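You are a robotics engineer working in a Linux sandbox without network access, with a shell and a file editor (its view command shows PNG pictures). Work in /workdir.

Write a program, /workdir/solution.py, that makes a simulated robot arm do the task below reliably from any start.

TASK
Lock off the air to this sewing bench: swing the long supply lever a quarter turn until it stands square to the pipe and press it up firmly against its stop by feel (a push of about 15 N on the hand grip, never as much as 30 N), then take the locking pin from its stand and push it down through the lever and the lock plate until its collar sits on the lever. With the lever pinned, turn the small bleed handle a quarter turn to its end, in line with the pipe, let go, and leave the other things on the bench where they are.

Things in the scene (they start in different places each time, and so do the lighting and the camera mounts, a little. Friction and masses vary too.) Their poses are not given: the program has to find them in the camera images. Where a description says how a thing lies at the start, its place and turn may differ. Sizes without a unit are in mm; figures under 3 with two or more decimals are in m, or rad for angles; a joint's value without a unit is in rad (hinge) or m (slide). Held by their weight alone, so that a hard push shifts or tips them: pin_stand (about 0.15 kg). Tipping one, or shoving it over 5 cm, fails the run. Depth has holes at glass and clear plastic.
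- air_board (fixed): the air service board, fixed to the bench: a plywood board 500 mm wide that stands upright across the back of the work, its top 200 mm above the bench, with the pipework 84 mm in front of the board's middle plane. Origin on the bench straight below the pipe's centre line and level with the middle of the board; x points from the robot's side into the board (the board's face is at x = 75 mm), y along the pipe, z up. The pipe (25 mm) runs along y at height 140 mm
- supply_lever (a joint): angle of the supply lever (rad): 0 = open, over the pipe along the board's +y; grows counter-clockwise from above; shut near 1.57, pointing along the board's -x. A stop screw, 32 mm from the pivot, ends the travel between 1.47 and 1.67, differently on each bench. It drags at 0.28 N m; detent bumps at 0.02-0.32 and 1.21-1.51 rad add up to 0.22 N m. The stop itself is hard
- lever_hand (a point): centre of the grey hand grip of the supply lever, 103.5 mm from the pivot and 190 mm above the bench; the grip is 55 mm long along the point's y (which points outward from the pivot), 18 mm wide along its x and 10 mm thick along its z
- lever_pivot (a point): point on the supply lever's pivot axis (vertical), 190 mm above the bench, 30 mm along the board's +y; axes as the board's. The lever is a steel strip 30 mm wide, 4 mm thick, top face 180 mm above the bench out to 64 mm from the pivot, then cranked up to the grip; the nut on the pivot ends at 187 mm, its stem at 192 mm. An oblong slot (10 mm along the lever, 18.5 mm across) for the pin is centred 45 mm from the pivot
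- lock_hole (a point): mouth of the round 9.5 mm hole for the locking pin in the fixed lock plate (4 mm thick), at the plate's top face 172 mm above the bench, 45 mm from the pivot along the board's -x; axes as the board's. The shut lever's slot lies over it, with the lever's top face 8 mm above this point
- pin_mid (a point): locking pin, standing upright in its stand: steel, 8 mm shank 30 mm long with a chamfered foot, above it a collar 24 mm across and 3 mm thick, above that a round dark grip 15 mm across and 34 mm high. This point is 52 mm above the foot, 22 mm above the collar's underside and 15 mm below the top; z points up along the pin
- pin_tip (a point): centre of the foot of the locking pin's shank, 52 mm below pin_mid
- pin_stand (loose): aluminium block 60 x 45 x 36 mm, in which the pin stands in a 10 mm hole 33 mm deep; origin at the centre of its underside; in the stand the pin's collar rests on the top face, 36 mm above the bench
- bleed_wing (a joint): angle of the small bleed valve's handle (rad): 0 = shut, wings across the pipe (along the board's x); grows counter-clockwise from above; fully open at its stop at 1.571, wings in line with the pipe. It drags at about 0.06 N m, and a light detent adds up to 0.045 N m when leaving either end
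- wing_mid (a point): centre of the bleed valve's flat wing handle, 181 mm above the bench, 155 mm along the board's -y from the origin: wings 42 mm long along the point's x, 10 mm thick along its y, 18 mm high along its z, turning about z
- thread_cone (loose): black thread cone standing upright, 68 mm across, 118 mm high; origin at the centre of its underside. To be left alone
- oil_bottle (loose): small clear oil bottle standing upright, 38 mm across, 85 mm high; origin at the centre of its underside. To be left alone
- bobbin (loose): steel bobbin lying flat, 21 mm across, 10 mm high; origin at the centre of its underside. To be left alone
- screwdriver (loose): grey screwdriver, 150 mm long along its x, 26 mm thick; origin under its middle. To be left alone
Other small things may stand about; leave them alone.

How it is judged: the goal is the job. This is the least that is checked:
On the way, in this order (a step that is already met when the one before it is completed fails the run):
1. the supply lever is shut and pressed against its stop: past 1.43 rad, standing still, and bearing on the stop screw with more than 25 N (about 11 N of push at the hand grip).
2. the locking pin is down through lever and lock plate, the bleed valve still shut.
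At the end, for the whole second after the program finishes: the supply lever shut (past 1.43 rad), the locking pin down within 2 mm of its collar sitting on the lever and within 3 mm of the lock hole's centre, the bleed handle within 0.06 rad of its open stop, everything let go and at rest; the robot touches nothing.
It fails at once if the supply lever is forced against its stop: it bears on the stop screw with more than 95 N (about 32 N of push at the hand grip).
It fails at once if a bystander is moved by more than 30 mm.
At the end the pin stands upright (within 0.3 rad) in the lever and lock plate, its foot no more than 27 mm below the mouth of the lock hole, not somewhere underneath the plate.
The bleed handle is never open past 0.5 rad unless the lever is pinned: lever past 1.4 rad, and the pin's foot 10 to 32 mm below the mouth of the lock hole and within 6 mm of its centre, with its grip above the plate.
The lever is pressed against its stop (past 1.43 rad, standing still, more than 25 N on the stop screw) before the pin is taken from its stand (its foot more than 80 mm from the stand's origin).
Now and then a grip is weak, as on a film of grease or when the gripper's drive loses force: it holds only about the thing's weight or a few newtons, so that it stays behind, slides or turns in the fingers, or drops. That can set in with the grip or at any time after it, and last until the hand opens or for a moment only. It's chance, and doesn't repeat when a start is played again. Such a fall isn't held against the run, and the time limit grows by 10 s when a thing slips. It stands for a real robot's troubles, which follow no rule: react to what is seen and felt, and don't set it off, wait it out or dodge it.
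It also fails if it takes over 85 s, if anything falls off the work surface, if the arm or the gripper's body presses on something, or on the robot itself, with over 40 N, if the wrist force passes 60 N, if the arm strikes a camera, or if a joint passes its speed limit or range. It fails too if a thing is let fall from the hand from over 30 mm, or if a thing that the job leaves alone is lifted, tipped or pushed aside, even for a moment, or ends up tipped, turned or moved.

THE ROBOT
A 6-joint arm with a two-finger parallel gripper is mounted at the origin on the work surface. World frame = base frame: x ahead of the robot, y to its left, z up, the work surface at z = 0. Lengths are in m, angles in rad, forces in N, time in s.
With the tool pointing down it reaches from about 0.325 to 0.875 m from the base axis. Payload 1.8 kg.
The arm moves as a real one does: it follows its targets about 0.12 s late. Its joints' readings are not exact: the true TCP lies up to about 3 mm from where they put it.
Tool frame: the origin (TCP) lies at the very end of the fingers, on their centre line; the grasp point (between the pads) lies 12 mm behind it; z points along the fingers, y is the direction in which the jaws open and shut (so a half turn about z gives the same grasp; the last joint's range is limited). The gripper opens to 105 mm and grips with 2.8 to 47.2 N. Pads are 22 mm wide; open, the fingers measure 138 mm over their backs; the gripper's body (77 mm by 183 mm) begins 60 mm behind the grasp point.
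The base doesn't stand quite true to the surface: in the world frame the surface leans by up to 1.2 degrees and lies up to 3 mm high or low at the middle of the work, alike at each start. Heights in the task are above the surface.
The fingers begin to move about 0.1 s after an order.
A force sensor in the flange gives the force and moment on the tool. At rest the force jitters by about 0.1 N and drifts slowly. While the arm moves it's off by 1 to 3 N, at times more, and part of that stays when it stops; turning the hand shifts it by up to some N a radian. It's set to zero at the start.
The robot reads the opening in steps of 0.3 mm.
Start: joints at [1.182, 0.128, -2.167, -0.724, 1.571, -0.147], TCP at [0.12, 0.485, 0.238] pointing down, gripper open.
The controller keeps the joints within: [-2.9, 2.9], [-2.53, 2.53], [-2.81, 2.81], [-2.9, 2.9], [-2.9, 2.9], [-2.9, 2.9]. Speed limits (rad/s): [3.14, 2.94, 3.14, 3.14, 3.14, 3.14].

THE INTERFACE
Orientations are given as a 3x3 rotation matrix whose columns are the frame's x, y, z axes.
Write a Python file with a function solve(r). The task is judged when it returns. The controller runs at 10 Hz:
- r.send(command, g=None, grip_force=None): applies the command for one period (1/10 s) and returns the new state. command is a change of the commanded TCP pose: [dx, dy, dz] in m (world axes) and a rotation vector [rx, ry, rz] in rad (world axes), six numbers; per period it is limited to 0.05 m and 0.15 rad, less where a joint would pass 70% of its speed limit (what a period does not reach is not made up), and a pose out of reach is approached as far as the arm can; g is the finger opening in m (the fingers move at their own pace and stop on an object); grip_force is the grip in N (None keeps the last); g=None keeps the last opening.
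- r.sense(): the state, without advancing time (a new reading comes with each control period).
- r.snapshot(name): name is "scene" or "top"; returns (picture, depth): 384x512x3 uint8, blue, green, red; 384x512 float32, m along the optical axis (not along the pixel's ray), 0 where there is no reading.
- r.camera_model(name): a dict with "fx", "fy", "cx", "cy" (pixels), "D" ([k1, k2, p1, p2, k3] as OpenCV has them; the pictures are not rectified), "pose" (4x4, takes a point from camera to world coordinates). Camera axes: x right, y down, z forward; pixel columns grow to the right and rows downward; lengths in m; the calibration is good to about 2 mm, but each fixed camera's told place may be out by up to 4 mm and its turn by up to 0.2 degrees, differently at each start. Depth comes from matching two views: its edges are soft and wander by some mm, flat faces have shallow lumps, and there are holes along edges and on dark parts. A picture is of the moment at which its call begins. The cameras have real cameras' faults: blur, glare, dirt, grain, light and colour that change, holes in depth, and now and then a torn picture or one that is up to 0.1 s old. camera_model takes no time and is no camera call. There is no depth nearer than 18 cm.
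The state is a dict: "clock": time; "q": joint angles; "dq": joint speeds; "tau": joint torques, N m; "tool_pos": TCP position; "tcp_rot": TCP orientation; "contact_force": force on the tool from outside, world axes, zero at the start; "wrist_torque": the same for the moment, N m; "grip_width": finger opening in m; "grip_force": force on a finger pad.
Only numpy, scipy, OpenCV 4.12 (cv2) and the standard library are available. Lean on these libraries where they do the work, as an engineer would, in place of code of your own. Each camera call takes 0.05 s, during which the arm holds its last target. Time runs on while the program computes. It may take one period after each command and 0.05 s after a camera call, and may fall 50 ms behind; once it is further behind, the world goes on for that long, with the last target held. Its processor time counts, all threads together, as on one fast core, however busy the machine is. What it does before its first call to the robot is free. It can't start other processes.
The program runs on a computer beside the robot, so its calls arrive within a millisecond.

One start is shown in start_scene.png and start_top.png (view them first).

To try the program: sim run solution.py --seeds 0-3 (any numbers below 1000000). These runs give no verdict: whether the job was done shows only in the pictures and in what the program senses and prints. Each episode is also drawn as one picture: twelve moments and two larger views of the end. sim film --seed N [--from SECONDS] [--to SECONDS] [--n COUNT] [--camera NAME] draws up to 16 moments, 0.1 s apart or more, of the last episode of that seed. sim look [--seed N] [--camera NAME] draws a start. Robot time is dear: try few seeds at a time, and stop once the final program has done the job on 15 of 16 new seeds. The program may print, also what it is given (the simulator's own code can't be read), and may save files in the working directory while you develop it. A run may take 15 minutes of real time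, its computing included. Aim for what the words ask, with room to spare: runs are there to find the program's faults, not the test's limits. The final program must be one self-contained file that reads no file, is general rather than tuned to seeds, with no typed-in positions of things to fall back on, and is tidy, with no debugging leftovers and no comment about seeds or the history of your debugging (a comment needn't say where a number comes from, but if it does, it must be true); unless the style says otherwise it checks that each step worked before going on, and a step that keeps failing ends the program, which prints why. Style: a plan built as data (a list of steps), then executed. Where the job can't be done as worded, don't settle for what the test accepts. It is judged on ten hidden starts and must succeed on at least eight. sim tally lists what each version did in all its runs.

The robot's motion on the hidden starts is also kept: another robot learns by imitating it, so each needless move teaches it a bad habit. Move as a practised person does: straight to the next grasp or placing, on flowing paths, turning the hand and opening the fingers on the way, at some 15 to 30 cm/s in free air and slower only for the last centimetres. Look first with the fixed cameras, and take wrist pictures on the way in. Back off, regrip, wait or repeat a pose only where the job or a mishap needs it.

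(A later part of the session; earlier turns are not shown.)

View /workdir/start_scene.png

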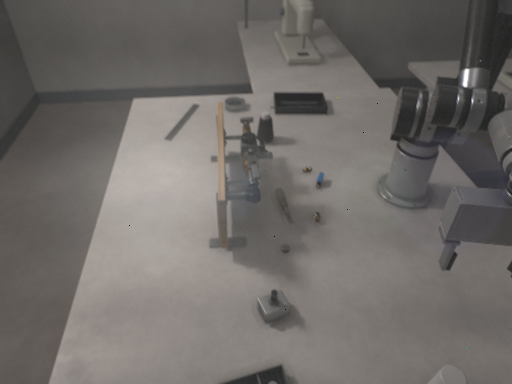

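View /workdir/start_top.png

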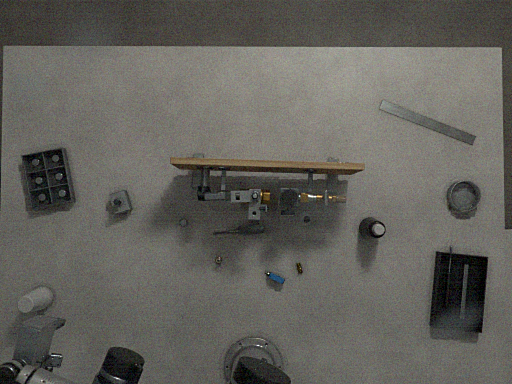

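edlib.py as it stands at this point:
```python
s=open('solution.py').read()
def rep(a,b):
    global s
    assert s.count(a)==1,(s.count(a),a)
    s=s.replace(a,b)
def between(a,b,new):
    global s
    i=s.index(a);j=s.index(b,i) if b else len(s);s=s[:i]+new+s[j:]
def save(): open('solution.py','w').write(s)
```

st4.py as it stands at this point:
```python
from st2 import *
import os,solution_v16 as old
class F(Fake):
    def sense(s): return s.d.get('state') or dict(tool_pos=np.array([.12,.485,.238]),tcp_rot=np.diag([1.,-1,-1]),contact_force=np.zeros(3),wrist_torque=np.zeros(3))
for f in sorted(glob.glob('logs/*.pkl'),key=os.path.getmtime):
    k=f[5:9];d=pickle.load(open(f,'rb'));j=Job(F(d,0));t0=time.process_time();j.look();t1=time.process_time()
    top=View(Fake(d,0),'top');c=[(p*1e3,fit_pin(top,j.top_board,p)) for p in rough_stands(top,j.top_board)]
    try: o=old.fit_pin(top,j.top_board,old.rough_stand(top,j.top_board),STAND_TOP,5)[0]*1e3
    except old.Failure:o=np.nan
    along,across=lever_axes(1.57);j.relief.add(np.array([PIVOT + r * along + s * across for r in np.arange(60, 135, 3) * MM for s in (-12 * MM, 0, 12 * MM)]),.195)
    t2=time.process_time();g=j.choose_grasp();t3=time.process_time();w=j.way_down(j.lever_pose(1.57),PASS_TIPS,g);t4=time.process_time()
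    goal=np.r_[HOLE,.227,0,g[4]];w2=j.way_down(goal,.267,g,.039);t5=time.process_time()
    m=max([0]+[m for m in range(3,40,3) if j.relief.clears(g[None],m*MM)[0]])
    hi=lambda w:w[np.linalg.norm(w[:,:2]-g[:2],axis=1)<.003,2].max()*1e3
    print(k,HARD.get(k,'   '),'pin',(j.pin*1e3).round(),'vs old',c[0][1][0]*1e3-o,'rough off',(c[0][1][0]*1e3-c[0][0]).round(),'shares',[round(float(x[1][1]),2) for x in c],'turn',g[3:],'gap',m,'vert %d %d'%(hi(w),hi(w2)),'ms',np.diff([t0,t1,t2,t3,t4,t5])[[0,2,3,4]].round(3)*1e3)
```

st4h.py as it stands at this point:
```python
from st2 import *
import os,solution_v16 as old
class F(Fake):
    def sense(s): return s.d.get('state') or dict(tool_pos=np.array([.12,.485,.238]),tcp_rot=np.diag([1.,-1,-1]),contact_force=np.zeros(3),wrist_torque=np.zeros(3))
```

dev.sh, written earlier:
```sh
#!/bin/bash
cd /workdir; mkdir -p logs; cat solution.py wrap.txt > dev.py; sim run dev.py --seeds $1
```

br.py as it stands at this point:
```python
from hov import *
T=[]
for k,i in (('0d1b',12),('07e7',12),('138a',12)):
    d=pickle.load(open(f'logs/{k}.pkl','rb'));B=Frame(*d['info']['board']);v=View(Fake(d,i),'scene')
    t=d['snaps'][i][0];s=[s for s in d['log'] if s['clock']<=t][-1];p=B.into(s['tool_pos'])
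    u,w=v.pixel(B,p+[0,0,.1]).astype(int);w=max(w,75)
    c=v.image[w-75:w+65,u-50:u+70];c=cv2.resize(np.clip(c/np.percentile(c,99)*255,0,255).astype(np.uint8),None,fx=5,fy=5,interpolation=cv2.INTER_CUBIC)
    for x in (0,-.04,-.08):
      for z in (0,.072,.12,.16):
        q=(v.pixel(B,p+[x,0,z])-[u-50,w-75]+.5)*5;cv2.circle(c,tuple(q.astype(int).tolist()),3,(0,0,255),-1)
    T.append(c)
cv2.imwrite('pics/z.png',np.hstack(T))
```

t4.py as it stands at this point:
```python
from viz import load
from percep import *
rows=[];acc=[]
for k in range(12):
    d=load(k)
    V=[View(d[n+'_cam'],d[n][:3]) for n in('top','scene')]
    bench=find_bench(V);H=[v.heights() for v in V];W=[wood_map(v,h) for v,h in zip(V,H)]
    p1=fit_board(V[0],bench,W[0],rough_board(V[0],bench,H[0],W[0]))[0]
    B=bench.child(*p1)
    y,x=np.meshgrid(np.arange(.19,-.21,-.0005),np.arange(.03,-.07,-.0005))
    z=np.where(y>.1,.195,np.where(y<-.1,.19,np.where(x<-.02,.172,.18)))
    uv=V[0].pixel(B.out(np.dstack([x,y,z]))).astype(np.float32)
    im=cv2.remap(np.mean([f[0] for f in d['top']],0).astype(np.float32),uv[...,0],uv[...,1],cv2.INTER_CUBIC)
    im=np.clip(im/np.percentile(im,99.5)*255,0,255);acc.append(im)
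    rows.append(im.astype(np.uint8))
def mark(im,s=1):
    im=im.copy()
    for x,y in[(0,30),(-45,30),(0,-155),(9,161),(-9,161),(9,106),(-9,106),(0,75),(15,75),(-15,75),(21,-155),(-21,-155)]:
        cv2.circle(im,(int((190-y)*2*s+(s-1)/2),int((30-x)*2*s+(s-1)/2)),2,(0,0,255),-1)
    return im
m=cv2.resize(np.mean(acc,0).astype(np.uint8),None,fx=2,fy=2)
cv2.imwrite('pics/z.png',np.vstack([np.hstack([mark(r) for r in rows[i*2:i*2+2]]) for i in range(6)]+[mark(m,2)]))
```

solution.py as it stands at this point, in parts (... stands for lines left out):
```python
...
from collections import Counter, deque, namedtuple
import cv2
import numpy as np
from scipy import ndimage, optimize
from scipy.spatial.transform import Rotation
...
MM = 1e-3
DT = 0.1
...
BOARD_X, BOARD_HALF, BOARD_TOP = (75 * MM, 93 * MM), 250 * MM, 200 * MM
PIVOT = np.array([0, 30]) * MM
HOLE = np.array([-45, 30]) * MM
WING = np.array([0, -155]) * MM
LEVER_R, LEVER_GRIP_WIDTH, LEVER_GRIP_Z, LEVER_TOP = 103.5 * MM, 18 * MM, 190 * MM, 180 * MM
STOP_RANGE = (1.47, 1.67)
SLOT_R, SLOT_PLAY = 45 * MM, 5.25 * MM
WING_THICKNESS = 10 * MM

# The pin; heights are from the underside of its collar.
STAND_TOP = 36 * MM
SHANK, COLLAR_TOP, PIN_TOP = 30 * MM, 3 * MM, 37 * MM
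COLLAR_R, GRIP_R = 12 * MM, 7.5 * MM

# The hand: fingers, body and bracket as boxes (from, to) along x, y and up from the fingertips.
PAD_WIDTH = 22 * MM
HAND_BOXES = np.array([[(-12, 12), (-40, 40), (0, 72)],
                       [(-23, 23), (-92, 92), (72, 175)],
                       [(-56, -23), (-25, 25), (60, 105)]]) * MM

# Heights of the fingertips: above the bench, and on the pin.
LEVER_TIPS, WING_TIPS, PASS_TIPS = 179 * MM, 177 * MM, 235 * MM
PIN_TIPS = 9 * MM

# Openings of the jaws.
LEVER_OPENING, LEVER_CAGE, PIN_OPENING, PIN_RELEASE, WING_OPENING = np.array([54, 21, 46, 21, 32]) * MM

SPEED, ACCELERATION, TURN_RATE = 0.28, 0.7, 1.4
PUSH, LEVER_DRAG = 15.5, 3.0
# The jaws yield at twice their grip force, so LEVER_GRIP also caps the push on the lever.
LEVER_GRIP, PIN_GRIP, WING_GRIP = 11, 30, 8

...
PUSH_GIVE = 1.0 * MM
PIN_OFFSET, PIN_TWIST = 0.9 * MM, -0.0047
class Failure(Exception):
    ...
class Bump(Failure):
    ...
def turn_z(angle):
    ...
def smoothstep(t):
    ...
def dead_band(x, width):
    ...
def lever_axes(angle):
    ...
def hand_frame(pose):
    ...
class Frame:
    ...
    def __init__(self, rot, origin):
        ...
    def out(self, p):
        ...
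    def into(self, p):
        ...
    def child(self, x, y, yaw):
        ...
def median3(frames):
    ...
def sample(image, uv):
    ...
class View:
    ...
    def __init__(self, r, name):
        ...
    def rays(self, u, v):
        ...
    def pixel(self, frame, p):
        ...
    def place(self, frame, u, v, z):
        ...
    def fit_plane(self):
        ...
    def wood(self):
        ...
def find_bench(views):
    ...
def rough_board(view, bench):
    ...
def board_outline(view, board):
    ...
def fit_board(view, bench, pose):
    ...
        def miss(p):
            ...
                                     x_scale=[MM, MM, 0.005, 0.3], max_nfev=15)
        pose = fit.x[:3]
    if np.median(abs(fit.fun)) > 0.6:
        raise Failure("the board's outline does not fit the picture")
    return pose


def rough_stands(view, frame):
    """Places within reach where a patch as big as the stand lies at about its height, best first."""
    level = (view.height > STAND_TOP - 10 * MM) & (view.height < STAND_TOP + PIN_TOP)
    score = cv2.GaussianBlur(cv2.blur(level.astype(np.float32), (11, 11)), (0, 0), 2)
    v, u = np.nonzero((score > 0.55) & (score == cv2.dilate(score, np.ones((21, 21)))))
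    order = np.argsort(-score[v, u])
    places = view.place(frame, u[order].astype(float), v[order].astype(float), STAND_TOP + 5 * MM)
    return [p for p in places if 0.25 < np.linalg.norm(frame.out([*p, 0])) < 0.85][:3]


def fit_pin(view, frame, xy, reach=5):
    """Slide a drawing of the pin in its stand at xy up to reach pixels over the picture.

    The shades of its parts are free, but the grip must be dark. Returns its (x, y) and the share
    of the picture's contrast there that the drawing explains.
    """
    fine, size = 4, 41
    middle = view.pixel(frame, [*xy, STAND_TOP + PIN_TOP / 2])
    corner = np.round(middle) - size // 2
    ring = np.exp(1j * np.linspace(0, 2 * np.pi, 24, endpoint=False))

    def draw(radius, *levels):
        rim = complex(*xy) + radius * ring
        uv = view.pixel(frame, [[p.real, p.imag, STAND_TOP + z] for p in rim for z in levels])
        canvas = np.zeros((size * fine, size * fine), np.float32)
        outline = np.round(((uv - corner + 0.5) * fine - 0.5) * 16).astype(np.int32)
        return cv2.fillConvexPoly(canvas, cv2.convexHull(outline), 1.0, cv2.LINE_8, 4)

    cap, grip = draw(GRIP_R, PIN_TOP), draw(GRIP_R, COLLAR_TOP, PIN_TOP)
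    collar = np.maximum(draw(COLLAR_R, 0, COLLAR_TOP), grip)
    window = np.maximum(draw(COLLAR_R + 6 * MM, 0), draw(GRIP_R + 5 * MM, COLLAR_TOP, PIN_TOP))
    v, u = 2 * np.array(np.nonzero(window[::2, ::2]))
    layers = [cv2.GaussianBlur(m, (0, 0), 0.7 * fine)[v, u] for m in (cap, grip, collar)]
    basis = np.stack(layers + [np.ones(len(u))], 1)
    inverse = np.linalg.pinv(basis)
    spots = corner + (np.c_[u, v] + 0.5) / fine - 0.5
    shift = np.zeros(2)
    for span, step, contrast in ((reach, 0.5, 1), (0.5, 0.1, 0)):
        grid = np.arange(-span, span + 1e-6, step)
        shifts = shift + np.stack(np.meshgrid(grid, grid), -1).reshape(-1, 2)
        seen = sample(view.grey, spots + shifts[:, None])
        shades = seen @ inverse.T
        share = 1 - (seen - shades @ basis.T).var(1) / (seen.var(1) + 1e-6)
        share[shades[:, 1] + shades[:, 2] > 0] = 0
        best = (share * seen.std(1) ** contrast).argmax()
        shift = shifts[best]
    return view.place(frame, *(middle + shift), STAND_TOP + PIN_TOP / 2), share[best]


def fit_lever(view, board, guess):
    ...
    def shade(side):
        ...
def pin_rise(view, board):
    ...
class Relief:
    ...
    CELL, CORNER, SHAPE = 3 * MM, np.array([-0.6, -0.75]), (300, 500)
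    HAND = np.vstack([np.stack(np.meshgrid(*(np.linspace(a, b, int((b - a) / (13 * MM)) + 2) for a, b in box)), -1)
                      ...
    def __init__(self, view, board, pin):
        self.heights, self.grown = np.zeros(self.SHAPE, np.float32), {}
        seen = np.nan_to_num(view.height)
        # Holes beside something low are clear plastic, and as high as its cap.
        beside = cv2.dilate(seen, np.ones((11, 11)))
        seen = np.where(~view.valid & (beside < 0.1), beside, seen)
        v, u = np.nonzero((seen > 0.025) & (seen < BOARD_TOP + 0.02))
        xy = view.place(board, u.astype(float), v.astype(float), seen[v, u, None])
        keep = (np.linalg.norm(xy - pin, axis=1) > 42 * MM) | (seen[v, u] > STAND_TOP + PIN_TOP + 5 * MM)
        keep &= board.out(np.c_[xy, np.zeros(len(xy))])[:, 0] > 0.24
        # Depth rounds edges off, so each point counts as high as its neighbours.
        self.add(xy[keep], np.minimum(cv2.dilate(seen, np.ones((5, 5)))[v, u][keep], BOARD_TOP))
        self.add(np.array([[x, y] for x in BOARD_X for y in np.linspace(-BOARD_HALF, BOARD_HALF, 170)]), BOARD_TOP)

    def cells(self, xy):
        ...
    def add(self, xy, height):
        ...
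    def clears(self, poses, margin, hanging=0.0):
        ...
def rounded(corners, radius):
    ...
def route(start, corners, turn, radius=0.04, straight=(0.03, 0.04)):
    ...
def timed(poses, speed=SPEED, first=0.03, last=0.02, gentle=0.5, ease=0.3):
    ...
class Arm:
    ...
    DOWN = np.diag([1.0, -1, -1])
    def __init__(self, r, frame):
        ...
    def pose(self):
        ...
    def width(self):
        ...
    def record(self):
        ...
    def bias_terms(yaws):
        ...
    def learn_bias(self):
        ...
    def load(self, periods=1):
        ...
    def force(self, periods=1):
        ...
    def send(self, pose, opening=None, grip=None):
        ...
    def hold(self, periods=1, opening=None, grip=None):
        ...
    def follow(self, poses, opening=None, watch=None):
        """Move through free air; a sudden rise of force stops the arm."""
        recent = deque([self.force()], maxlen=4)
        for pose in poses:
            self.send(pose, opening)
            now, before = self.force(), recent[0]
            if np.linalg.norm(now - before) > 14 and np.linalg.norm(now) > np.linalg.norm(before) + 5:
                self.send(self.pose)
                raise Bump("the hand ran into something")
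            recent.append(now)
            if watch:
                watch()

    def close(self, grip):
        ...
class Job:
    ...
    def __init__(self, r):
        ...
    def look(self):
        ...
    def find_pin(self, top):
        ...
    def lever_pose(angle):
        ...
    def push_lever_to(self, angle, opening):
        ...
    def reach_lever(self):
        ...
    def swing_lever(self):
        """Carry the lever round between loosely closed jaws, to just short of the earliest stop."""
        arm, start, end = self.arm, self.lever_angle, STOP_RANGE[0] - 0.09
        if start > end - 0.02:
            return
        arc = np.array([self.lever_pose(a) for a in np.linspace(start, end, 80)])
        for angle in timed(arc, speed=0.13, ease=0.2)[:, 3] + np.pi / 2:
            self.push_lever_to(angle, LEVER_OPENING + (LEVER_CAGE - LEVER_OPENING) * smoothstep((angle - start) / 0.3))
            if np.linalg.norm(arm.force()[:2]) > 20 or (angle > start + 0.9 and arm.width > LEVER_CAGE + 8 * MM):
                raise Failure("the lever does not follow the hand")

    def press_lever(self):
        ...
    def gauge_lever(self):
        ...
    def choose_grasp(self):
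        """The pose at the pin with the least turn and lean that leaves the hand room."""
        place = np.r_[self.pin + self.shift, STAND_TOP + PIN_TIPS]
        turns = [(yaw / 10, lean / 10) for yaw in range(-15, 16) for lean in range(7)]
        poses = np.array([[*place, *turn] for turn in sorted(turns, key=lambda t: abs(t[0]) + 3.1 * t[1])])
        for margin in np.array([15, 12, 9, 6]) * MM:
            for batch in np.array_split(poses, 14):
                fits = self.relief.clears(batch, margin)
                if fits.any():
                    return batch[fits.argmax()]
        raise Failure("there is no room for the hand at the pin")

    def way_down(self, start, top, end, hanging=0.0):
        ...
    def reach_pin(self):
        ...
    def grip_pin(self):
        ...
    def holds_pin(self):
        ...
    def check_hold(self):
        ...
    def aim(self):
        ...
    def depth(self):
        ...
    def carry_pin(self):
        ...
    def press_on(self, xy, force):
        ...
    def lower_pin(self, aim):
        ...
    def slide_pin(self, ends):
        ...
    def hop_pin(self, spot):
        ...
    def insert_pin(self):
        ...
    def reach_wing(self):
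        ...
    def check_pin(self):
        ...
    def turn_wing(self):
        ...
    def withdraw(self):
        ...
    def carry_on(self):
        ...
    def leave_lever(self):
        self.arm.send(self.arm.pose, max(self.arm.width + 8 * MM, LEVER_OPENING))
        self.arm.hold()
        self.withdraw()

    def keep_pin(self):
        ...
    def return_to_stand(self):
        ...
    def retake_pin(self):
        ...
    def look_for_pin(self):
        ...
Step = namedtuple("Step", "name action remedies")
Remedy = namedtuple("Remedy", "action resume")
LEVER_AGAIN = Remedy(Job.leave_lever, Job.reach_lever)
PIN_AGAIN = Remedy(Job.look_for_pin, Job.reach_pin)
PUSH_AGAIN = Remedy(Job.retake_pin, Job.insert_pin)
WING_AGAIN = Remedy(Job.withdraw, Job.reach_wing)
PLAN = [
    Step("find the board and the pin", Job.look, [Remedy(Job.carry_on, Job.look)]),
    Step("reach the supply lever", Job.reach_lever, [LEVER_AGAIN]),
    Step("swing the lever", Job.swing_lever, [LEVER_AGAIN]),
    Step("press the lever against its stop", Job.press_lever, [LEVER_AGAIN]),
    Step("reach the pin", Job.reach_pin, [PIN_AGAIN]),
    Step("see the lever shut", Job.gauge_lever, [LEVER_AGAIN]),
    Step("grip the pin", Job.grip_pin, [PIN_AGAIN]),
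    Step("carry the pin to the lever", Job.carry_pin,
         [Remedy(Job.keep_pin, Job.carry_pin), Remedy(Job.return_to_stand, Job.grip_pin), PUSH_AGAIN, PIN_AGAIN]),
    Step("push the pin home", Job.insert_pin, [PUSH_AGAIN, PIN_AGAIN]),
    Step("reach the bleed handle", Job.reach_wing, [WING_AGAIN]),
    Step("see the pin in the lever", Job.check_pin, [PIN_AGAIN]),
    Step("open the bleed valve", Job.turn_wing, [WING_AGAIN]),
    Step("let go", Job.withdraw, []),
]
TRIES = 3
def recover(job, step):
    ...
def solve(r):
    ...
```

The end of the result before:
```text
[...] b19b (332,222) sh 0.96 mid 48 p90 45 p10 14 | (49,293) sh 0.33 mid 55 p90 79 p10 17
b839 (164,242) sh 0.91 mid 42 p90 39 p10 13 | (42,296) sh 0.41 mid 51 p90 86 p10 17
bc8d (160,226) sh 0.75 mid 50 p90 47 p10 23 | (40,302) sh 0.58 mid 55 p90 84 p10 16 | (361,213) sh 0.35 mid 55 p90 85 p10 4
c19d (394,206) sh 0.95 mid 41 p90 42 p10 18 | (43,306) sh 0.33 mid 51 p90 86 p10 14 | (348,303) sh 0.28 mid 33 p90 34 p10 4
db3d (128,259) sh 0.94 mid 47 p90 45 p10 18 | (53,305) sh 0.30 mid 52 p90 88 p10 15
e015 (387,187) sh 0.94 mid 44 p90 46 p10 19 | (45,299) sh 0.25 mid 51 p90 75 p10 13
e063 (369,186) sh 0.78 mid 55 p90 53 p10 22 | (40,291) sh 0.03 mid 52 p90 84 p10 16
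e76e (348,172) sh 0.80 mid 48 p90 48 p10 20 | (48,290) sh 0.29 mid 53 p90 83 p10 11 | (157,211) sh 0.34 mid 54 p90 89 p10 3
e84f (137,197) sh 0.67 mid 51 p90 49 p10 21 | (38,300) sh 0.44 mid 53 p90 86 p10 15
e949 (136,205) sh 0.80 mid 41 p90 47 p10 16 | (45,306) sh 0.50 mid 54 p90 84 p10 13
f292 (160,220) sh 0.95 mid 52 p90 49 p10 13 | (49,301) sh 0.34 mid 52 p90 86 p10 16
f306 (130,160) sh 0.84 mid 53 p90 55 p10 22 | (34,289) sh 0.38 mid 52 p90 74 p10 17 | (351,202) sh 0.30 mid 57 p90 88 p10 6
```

```bash
cd /workdir && cat > e12.py <<'EOF'
from edlib import *
rep("np.array([54, 21, 46, 21, 32])","np.array([54, 21, 40, 21, 32])")
rep("(-12, 12), (-40, 40), (0, 72)","(-12, 12), (-36.5, 36.5), (0, 72)")
rep("# The hand: fingers, body and bracket as boxes (from, to) along x, y and up from the fingertips.","# The hand: fingers (open for the pin), body and bracket as boxes along x, y and up from the fingertips.")
between('def rough_stands','def fit_pin','''def rough_stands(view, frame):
    """Places within reach where a patch as big as the stand lies at about its height, best first."""
    level = (view.height > STAND_TOP - 10 * MM) & (view.height < STAND_TOP + PIN_TOP)
    flank = cv2.blur((view.height > STAND_TOP + PIN_TOP).astype(np.float32), (17, 17)) > 0.1
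    score = cv2.GaussianBlur(cv2.blur(level.astype(np.float32), (11, 11)), (0, 0), 2)
    v, u = np.nonzero((score > 0.5) & (score == cv2.dilate(score, np.ones((21, 21)))) & ~flank)
    order = np.argsort(-score[v, u])
    places = view.place(frame, u[order].astype(float), v[order].astype(float), STAND_TOP + 5 * MM)
    return [p for p in places if 0.25 < np.linalg.norm(frame.out([*p, 0])) < 0.85][:3]


''')
rep("np.array([15, 12, 9, 6]) * MM","np.array([15, 12, 9, 6, 3]) * MM")
rep("                self.send(self.pose)\n","                self.send(self.pose[:4])\n")
rep("self.arm.send(self.arm.pose, max","self.arm.send(self.arm.pose[:4], max")
rep("def fit_pin(view, frame, xy, reach=5)","def fit_pin(view, frame, xy, reach=6)")
save()
EOF
python3 e12.py; OMP_NUM_THREADS=1 OPENBLAS_NUM_THREADS=1 python3 st4.py
```

```text
7cdd     pin [-124.00  225.00] vs old [-0.29 -0.15] rough off [ 1.00 -1.00] shares [0.84] turn [0.00 0.00] gap 39 vert 107 109 ms [62.00  2.00  4.00  2.00]
f292     pin [-193.00  206.00] vs old [-0.08  0.06] rough off [ 0.00 -4.00] shares [0.95] turn [0.00 0.00] gap 39 vert 107 107 ms [50.00  2.00  3.00  2.00]
e84f     pin [-124.00  307.00] vs old [-0.02  0.68] rough off [1.00 0.00] shares [0.67] turn [0.00 0.00] gap 39 vert 105 107 ms [48.00  2.00  4.00  2.00]
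6841     pin [ -56.00 -429.00] vs old [-0.06 -0.59] rough off [2.00 0.00] shares [0.81, 0.46] turn [0.00 0.00] gap 39 vert 103 104 ms [57.00  2.00  3.00  3.00]
6fa5     pin [-242.00 -390.00] vs old [0.26 0.42] rough off [-1.00  1.00] shares [0.87] turn [0.00 0.00] gap 39 vert 103 104 ms [48.00  2.00  3.00  2.00]
bc8d     pin [-147.00  148.00] vs old [0.19 0.48] rough off [ 2.00 -0.00] shares [0.75] turn [-0.20  0.00] gap 15 vert 212 245 ms [46.00  2.00 10.00  9.00]
db3d     pin [-400.00  382.00] vs old [ 0.17 -0.05] rough off [3.00 3.00] shares [0.94] turn [0.00 0.00] gap 39 vert 103 103 ms [48.00  2.00  3.00  2.00]
6aed     pin [-262.00  335.00] vs old [ 0.52 -0.38] rough off [-3.00 -2.00] shares [0.72] turn [0.00 0.00] gap 39 vert 105 105 ms [47.00  2.00  4.00  2.00]
74ef     pin [ -75.00 -513.00] vs old [-0.53  0.27] rough off [ 4.00 -6.00] shares [0.92] turn [0.00 0.00] gap 39 vert 103 103 ms [49.00  2.00  3.00  2.00]
0d1b     pin [-255.00 -315.00] vs old [-0.08  0.32] rough off [ 4.00 -1.00] shares [0.94] turn [0.00 0.00] gap 27 vert 105 105 ms [48.00  2.00  4.00  3.00]
e063     pin [ -55.00 -408.00] vs old [ 0.05 -0.11] rough off [-5.00 -1.00] shares [0.78] turn [0.00 0.00] gap 39 vert 103 105 ms [49.00  2.00  3.00  1.00]
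138a     pin [  -5.00 -585.00] vs old [-0.11 -0.08] rough off [-4.00 -2.00] shares [0.8, 0.38] turn [0.00 0.00] gap 39 vert 103 104 ms [60.00  2.00  3.00  4.00]
07e7     pin [ -78.00 -326.00] vs old [-0.01 -0.13] rough off [ 2.00 -4.00] shares [0.78] turn [0.00 0.00] gap 39 vert 105 105 ms [50.00  2.00  3.00  1.00]
0b4b     pin [-116.00 -364.00] vs old [-0.07 -0.25] rough off [-0.00 -2.00] shares [0.96] turn [0.00 0.00] gap 39 vert 103 105 ms [48.00  2.00  3.00  1.00]
e949     pin [-36.00 368.00] vs old [0.07 0.12] rough off [ 9.00 -0.00] shares [0.8] turn [0.00 0.00] gap 39 vert 105 105 ms [52.00  2.00  4.00  1.00]
e76e     pin [ -43.00 -242.00] vs old [ 0.07 -0.07] rough off [ 3.00 -0.00] shares [0.8] turn [0.20 0.00] gap 21 vert 105 109 ms [56.00  2.00  4.00  4.00]
c19d     pin [  56.00 -438.00] vs old [-0.14  0.34] rough off [ 0.00 -5.00] shares [0.95, 0.29] turn [0.00 0.00] gap 39 vert 104 106 ms [62.00  2.00  7.00  5.00]
6e17     pin [-225.00 -372.00] vs old [ 0.31 -0.49] rough off [-5.00  4.00] shares [0.83] turn [0.00 0.00] gap 39 vert 104 105 ms [55.00  2.00  5.00  3.00]
839b     pin [-140.00 -344.00] vs old [0.05 0.14] rough off [ 1.00 -2.00] shares [0.9] turn [0.00 0.00] gap 39 vert 104 105 ms [57.00  2.00  3.00  2.00]
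7af7     pin [ -31.00 -316.00] vs old [ 0.23 -0.66] rough off [ 4.00 -7.00] shares [0.94] turn [0.00 0.00] gap 18 vert 105 107 ms [56.00  2.00  5.00  4.00]
41a1     pin [-258.00  351.00] vs old [ 0.27 -0.18] rough off [-5.00  3.00] shares [0.96] turn [0.00 0.00] gap 39 vert 105 105 ms [55.00  2.00  5.00  3.00]
0eea     pin [-83.00 355.00] vs old [-0.02 -0.05] rough off [-7.00  4.00] shares [0.94, 0.61, 0.34] turn [0.00 0.00] gap 39 vert 105 105 ms [73.00  2.00  4.00  3.00]
b839     pin [-121.00  223.00] vs old [0.24 0.08] rough off [1.00 1.00] shares [0.91] turn [0.00 0.00] gap 39 vert 107 109 ms [57.00  2.00  4.00  2.00]
f306 208 pin [ 64.00 297.00] vs old [nan nan] rough off [2.00 6.00] shares [0.84, 0.51] turn [-0.70  0.00] gap 15 vert 213 244 ms [63.00  3.00 17.00 14.00]
6f73 328 pin [-44.00 164.00] vs old [nan nan] rough off [11.00  1.00] shares [0.94] turn [-0.10  0.10] gap 15 vert 143 246 ms [53.00  2.00  6.00  9.00]
5c24 333 pin [-48.00 204.00] vs old [nan nan] rough off [-3.00 -0.00] shares [0.94, 0.19] turn [-0.20  0.00] gap 15 vert 178 244 ms [64.00  2.00  9.00  9.00]
14e9 320 pin [ 76.00 338.00] vs old [-0.11 -0.08] rough off [-0.00 -1.00] shares [0.85] turn [-0.50  0.00] gap 18 vert 213 245 ms [56.00  2.00 18.00 16.00]
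1d4f 315 pin [ 25.00 277.00] vs old [-0.07  0.01] rough off [1.00 1.00] shares [0.85] turn [-1.10  0.00] gap 15 vert 213 245 ms [57.00  3.00 17.00 14.00]
b19b 341 pin [ -94.00 -259.00] vs old [-0.02  0.30] rough off [ 3.00 -2.00] shares [0.96] turn [0.00 0.00] gap 21 vert 105 107 ms [55.00  2.00  4.00  2.00]
412e 346 pin [   7.00 -288.00] vs old [-0.05  0.07] rough off [ 0.00 -3.00] shares [0.9, 0.47] turn [1.00 0.00] gap 15 vert 141 153 ms [63.00  3.00  9.00  7.00]
4e1f 357 pin [ -41.00 -120.00] vs old [nan nan] rough off [-2.00 -4.00] shares [0.93] turn [0.10 0.50] gap 6 vert 212 243 ms [57.00 27.00 12.00  9.00]
38ee 361 pin [  68.00 -289.00] vs old [nan nan] rough off [-2.00  4.00] shares [0.79, 0.31] turn [0.50 0.00] gap 3 vert 213 245 ms [64.00 30.00 19.00 15.00]
7947 362 pin [-199.00 -358.00] vs old [-0.00  0.21] rough off [ 2.00 -7.00] shares [0.79] turn [0.00 0.00] gap 15 vert 105 104 ms [57.00  2.00  4.00  1.00]
e015 364 pin [  99.00 -327.00] vs old [nan nan] rough off [-2.00  1.00] shares [0.94] turn [1.20 0.00] gap 15 vert 213 245 ms [52.00  4.00 17.00 14.00]
```

```bash
cd /workdir && cat > e13.py <<'EOF'
from edlib import *
between("        v, u = np.nonzero((seen > 0.025)","        self.add(np.array([[x, y] for x in BOARD_X",'''        v, u = np.nonzero((seen > 0.025) & (seen < BOARD_TOP + 0.02))
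        # Depth rounds edges off, so each point counts as high as its neighbours.
        z = np.minimum(cv2.dilate(seen, np.ones((5, 5)))[v, u], BOARD_TOP)
        xy = view.place(board, u.astype(float), v.astype(float), z[:, None])
        stand = (np.linalg.norm(xy - pin, axis=1) < 42 * MM) & (seen[v, u] < STAND_TOP + PIN_TOP + 5 * MM)
        robot = board.out(np.c_[xy, z])[:, 0] < 0.24
        self.add(xy[~stand & ~robot], z[~stand & ~robot])
''')
rep('''    order = np.argsort(-score[v, u])
    places = view.place(frame, u[order].astype(float), v[order].astype(float), STAND_TOP + 5 * MM)
    return [p for p in places if 0.25 < np.linalg.norm(frame.out([*p, 0])) < 0.85][:3]
''','''    places = view.place(frame, u.astype(float), v.astype(float), STAND_TOP + 5 * MM)
    return [p for p, s in zip(places, score[v, u])
            if s > score[v, u].max() - 0.2 and 0.25 < np.linalg.norm(frame.out([*p, 0])) < 0.85]
''')
rep("lies at about its height, best first.","lies at about its height.")
save()
EOF
python3 e13.py; cat > st6.py <<'EOF'
from st4h import *
T=[]
for k in HARD:
    d=pickle.load(open(f'logs/{k}.pkl','rb'));j=Job(F(d,0));j.look();g=j.choose_grasp();R=j.relief
    im=cv2.applyColorMap(np.clip(R.heights/.2*255,0,255).astype(np.uint8),cv2.COLORMAP_TURBO)
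    rot,t=hand_frame(g);P=R.HAND@rot.T+t;P=P[P[:,2]<.2]
    i,k2=R.cells(j.pin);big=cv2.resize(im,None,fx=4,fy=4,interpolation=cv2.INTER_NEAREST)
    for p in P:
        a=((p[:2]-R.CORNER)/R.CELL*4+2).astype(int);big[a[0],a[1]]=255
    t=big[4*i-160:4*i+160,4*k2-160:4*k2+160][::-1,::-1].copy();cv2.putText(t,str(HARD[k]),(2,14),0,.5,(0,255,255));T.append(t)
T.append(0*t);cv2.imwrite('pics/z.png',np.vstack([np.hstack(T[:6]),np.hstack(T[6:])]))
EOF
export OMP_NUM_THREADS=1 OPENBLAS_NUM_THREADS=1; python3 st4.py | cut -c1-30,70-; python3 st6.py
```

View /workdir/pics/z.png

```text
7cdd     pin [-124.00  225.00]-1.00] shares [0.84] turn [0.00 0.00] gap 39 vert 107 109 ms [60.00  2.00  3.00  2.00]
f292     pin [-193.00  206.00]-4.00] shares [0.95] turn [0.00 0.00] gap 39 vert 107 107 ms [52.00  2.00  3.00  2.00]
e84f     pin [-124.00  307.00].00] shares [0.67] turn [0.00 0.00] gap 39 vert 105 107 ms [49.00  2.00  4.00  2.00]
6841     pin [ -56.00 -429.00].00] shares [0.81] turn [0.00 0.00] gap 39 vert 103 104 ms [51.00  2.00  3.00  3.00]
6fa5     pin [-242.00 -390.00].00] shares [0.87] turn [0.00 0.00] gap 39 vert 103 104 ms [50.00  2.00  3.00  2.00]
bc8d     pin [-147.00  148.00].00] shares [0.75] turn [-0.20  0.00] gap 15 vert 212 245 ms [48.00  2.00 10.00 10.00]
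db3d     pin [-400.00  382.00].00] shares [0.94] turn [0.00 0.00] gap 39 vert 103 103 ms [49.00  2.00  3.00  2.00]
6aed     pin [-262.00  335.00]-2.00] shares [0.72] turn [0.00 0.00] gap 39 vert 105 105 ms [48.00  2.00  4.00  3.00]
74ef     pin [ -75.00 -513.00]-6.00] shares [0.92] turn [0.00 0.00] gap 39 vert 103 103 ms [49.00  2.00  3.00  2.00]
0d1b     pin [-255.00 -315.00]-1.00] shares [0.94] turn [0.00 0.00] gap 36 vert 105 105 ms [47.00  2.00  4.00  3.00]
e063     pin [ -55.00 -408.00]-1.00] shares [0.78] turn [0.00 0.00] gap 39 vert 103 105 ms [50.00  2.00  3.00  2.00]
138a     pin [  -5.00 -585.00]-2.00] shares [0.8] turn [0.00 0.00] gap 39 vert 103 104 ms [50.00  2.00  3.00  4.00]
07e7     pin [ -78.00 -326.00]-4.00] shares [0.78] turn [0.00 0.00] gap 39 vert 105 105 ms [49.00  2.00  3.00  1.00]
0b4b     pin [-116.00 -364.00]-2.00] shares [0.96] turn [0.00 0.00] gap 39 vert 103 105 ms [49.00  2.00  3.00  1.00]
e949     pin [-36.00 368.00] v0] shares [0.8] turn [0.00 0.00] gap 39 vert 105 105 ms [49.00  2.00  4.00  2.00]
e76e     pin [ -43.00 -242.00]-0.00] shares [0.8] turn [0.20 0.00] gap 15 vert 141 155 ms [48.00  2.00  6.00  6.00]
c19d     pin [  56.00 -438.00]-5.00] shares [0.95] turn [0.00 0.00] gap 39 vert 104 106 ms [49.00  2.00  6.00  5.00]
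6e17     pin [-225.00 -372.00] 4.00] shares [0.83] turn [0.00 0.00] gap 39 vert 104 105 ms [50.00  2.00  5.00  3.00]
839b     pin [-140.00 -344.00].00] shares [0.9] turn [0.00 0.00] gap 39 vert 104 105 ms [53.00  2.00  3.00  1.00]
7af7     pin [ -31.00 -316.00]-7.00] shares [0.94] turn [0.00 0.00] gap 18 vert 105 107 ms [52.00  2.00  4.00  4.00]
41a1     pin [-258.00  351.00] 3.00] shares [0.96] turn [0.00 0.00] gap 39 vert 105 105 ms [50.00  2.00  4.00  3.00]
0eea     pin [-83.00 355.00] v.00] shares [0.94] turn [0.00 0.00] gap 39 vert 105 105 ms [49.00  2.00  4.00  2.00]
b839     pin [-121.00  223.00]0] shares [0.91] turn [0.00 0.00] gap 39 vert 107 109 ms [52.00  2.00  3.00  2.00]
f306 208 pin [ 64.00 297.00] vhares [0.84] turn [-0.70  0.00] gap 15 vert 213 244 ms [47.00  2.00 16.00 14.00]
6f73 328 pin [-44.00 164.00] v shares [0.94] turn [-0.10  0.20] gap 15 vert 212 244 ms [47.00  2.00 10.00  8.00]
5c24 333 pin [-48.00 204.00] v shares [0.94] turn [-0.30  0.00] gap 18 vert 213 244 ms [48.00  2.00 13.00 10.00]
14e9 320 pin [ 76.00 338.00] v.00] shares [0.85] turn [-0.50  0.00] gap 18 vert 213 245 ms [49.00  2.00 17.00 14.00]
1d4f 315 pin [ 25.00 277.00] v0] shares [0.85] turn [-0.90  0.00] gap 15 vert 177 155 ms [52.00  3.00 10.00  6.00]
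b19b 341 pin [ -94.00 -259.00]-2.00] shares [0.96] turn [0.00 0.00] gap 21 vert 105 107 ms [50.00  2.00  4.00  2.00]
412e 346 pin [   7.00 -288.00]-3.00] shares [0.9] turn [0.90 0.00] gap 15 vert 141 153 ms [48.00  3.00  9.00  7.00]
4e1f 357 pin [ -41.00 -120.00]0] shares [0.93] turn [0.00 0.60] gap 9 vert 212 200 ms [55.00 19.00 12.00  5.00]
38ee 361 pin [  68.00 -289.00]0] shares [0.79] turn [0.70 0.00] gap 3 vert 213 245 ms [47.00 29.00 17.00 15.00]
7947 362 pin [-199.00 -358.00]-7.00] shares [0.79] turn [0.00 0.00] gap 15 vert 105 104 ms [52.00  2.00  4.00  1.00]
e015 364 pin [  99.00 -327.00]0] shares [0.94] turn [1.00 0.00] gap 15 vert 213 245 ms [47.00  3.00 19.00 14.00]
```

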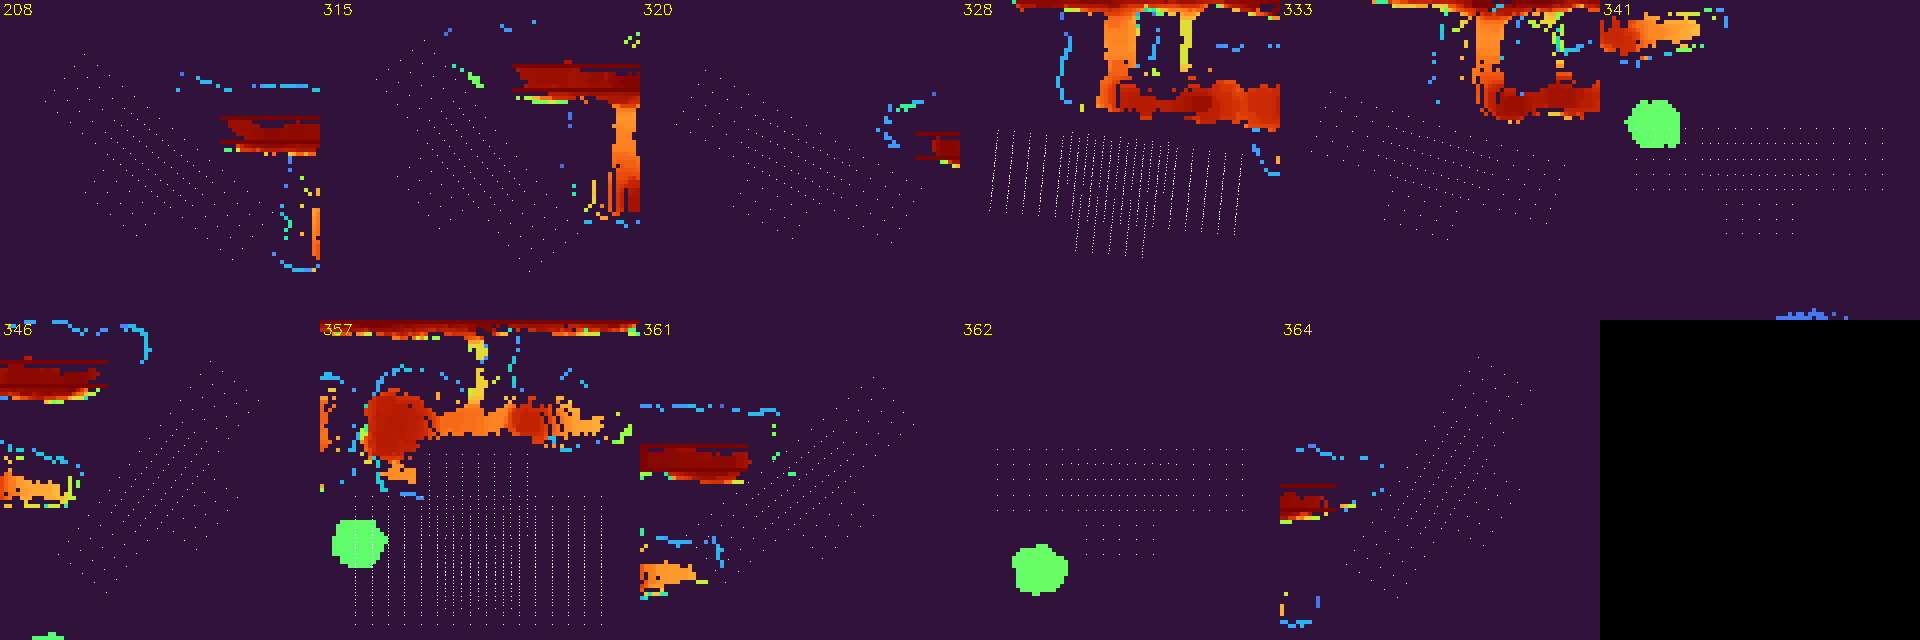

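```bash
cd /workdir && cat > e14.py <<'EOF'
from edlib import *
between("        v, u = np.nonzero((seen > 0.025)","        z = np.minimum(",'''        # Depth blurs edges: the skirt of a tall thing is left out, and the rest counts as high as its neighbours.
        skirt = seen < 0.55 * cv2.dilate(seen, np.ones((17, 17)))
        v, u = np.nonzero((seen > 0.025) & (seen < BOARD_TOP + 0.02) & ~skirt)
''')
save()
EOF
python3 e14.py; export OMP_NUM_THREADS=1 OPENBLAS_NUM_THREADS=1; python3 st4.py | cut -c1-30,70- | grep -v "turn .0.00 0.00. gap 39"; python3 st6.py
```

View /workdir/pics/z.png

```text
bc8d     pin [-147.00  148.00].00] shares [0.75] turn [-0.20  0.00] gap 15 vert 212 245 ms [49.00  2.00 10.00 10.00]
0d1b     pin [-255.00 -315.00]-1.00] shares [0.94] turn [0.00 0.00] gap 36 vert 105 105 ms [50.00  2.00  4.00  3.00]
e76e     pin [ -43.00 -242.00]-0.00] shares [0.8] turn [0.20 0.00] gap 18 vert 141 155 ms [48.00  2.00  6.00  6.00]
7af7     pin [ -31.00 -316.00]-7.00] shares [0.94] turn [0.00 0.00] gap 18 vert 105 107 ms [49.00  2.00  4.00  3.00]
f306 208 pin [ 64.00 297.00] vhares [0.84] turn [-0.70  0.00] gap 15 vert 213 244 ms [44.00  2.00 15.00 13.00]
6f73 328 pin [-44.00 164.00] v shares [0.94] turn [-0.10  0.20] gap 15 vert 212 244 ms [50.00  2.00 11.00  8.00]
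5c24 333 pin [-48.00 204.00] v shares [0.94] turn [-0.30  0.00] gap 18 vert 213 244 ms [50.00  2.00 12.00 10.00]
14e9 320 pin [ 76.00 338.00] v.00] shares [0.85] turn [-0.50  0.00] gap 18 vert 213 245 ms [50.00  2.00 16.00 15.00]
1d4f 315 pin [ 25.00 277.00] v0] shares [0.85] turn [-0.80  0.00] gap 18 vert 213 245 ms [51.00  2.00 14.00 13.00]
b19b 341 pin [ -94.00 -259.00]-2.00] shares [0.96] turn [0.00 0.00] gap 21 vert 105 107 ms [48.00  2.00  4.00  2.00]
412e 346 pin [   7.00 -288.00]-3.00] shares [0.9] turn [0.80 0.00] gap 15 vert 177 153 ms [50.00  2.00 10.00  7.00]
4e1f 357 pin [ -41.00 -120.00]0] shares [0.93] turn [0.00 0.60] gap 9 vert 212 200 ms [53.00 20.00 12.00  5.00]
38ee 361 pin [  68.00 -289.00]0] shares [0.79] turn [1.10 0.00] gap 15 vert 213 245 ms [51.00  4.00 17.00 15.00]
7947 362 pin [-199.00 -358.00]-7.00] shares [0.79] turn [0.00 0.00] gap 15 vert 105 104 ms [51.00  2.00  4.00  1.00]
e015 364 pin [  99.00 -327.00]0] shares [0.94] turn [-0.50  0.00] gap 18 vert 213 245 ms [48.00  2.00 19.00 16.00]
```

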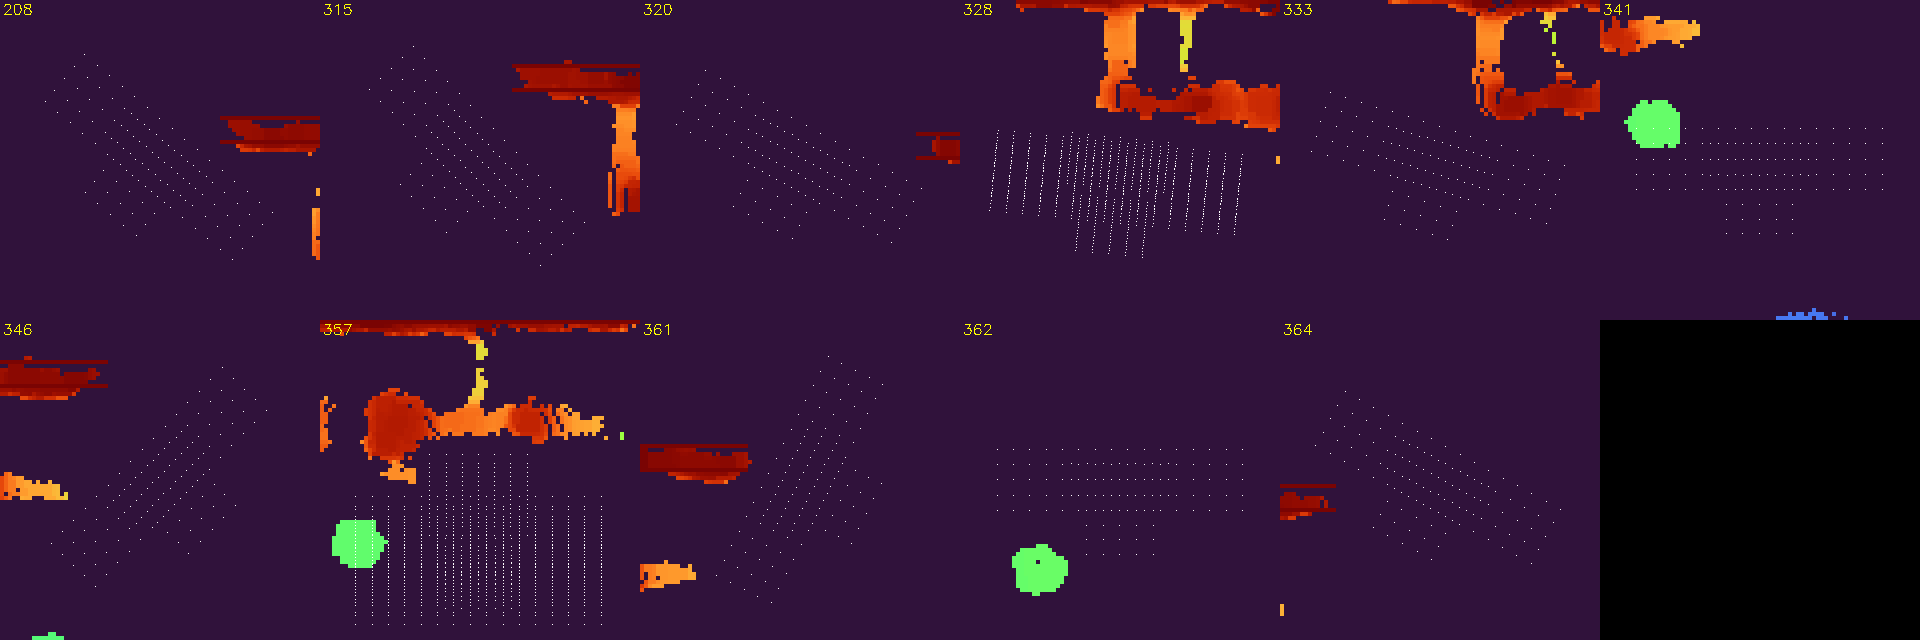

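```bash
cd /workdir && sed -i 's/for a in np.linspace(start, end, 80)/&/' solution.py && ./dev.sh 208,328,357,361 | grep -v printed; sim tally | tail -2
```

```text
seed 208: ran (23.1 s)
  peaks (forces smoothed over 0.04 s; joint_speed as a share of its limit): {'wrist_N': 22.17, 'joint_speed': 0.47}
    Lever pressed with 15.5 N at about 1.50 rad.
    The air is locked off and the bleed valve is open.
    LOG f306
seed 328: ran (22.4 s)
  peaks (forces smoothed over 0.04 s; joint_speed as a share of its limit): {'wrist_N': 19.79, 'joint_speed': 0.47}
    Lever pressed with 15.0 N at about 1.53 rad.
    The air is locked off and the bleed valve is open.
    LOG 6f73
seed 357: ran (22.3 s)
  peaks (forces smoothed over 0.04 s; joint_speed as a share of its limit): {'wrist_N': 21.54, 'joint_speed': 0.47}
    Lever pressed with 16.5 N at about 1.53 rad.
    The air is locked off and the bleed valve is open.
    LOG 4e1f
seed 361: ran (31.2 s)
  peaks (forces smoothed over 0.04 s; joint_speed as a share of its limit): {'wrist_N': 26.21, 'joint_speed': 0.47}
    Lever pressed with 15.0 N at about 1.46 rad.
    The air is locked off and the bleed valve is open.
    LOG 38ee
seed 208 drawn, picture: /workdir/pics/film_75_208.png
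seed 328 drawn, picture: /workdir/pics/film_75_328.png
seed 357 drawn, picture: /workdir/pics/film_75_357.png
seed 361 drawn, picture: /workdir/pics/film_75_361.png
4 run
version 19, dev.py: 4 runs, on seeds 208,328,357,361; peak wrist force 26 N, highest fall 0 mm, largest shift of a thing to be left alone 4 mm
The program as it stands hasn't run.
```

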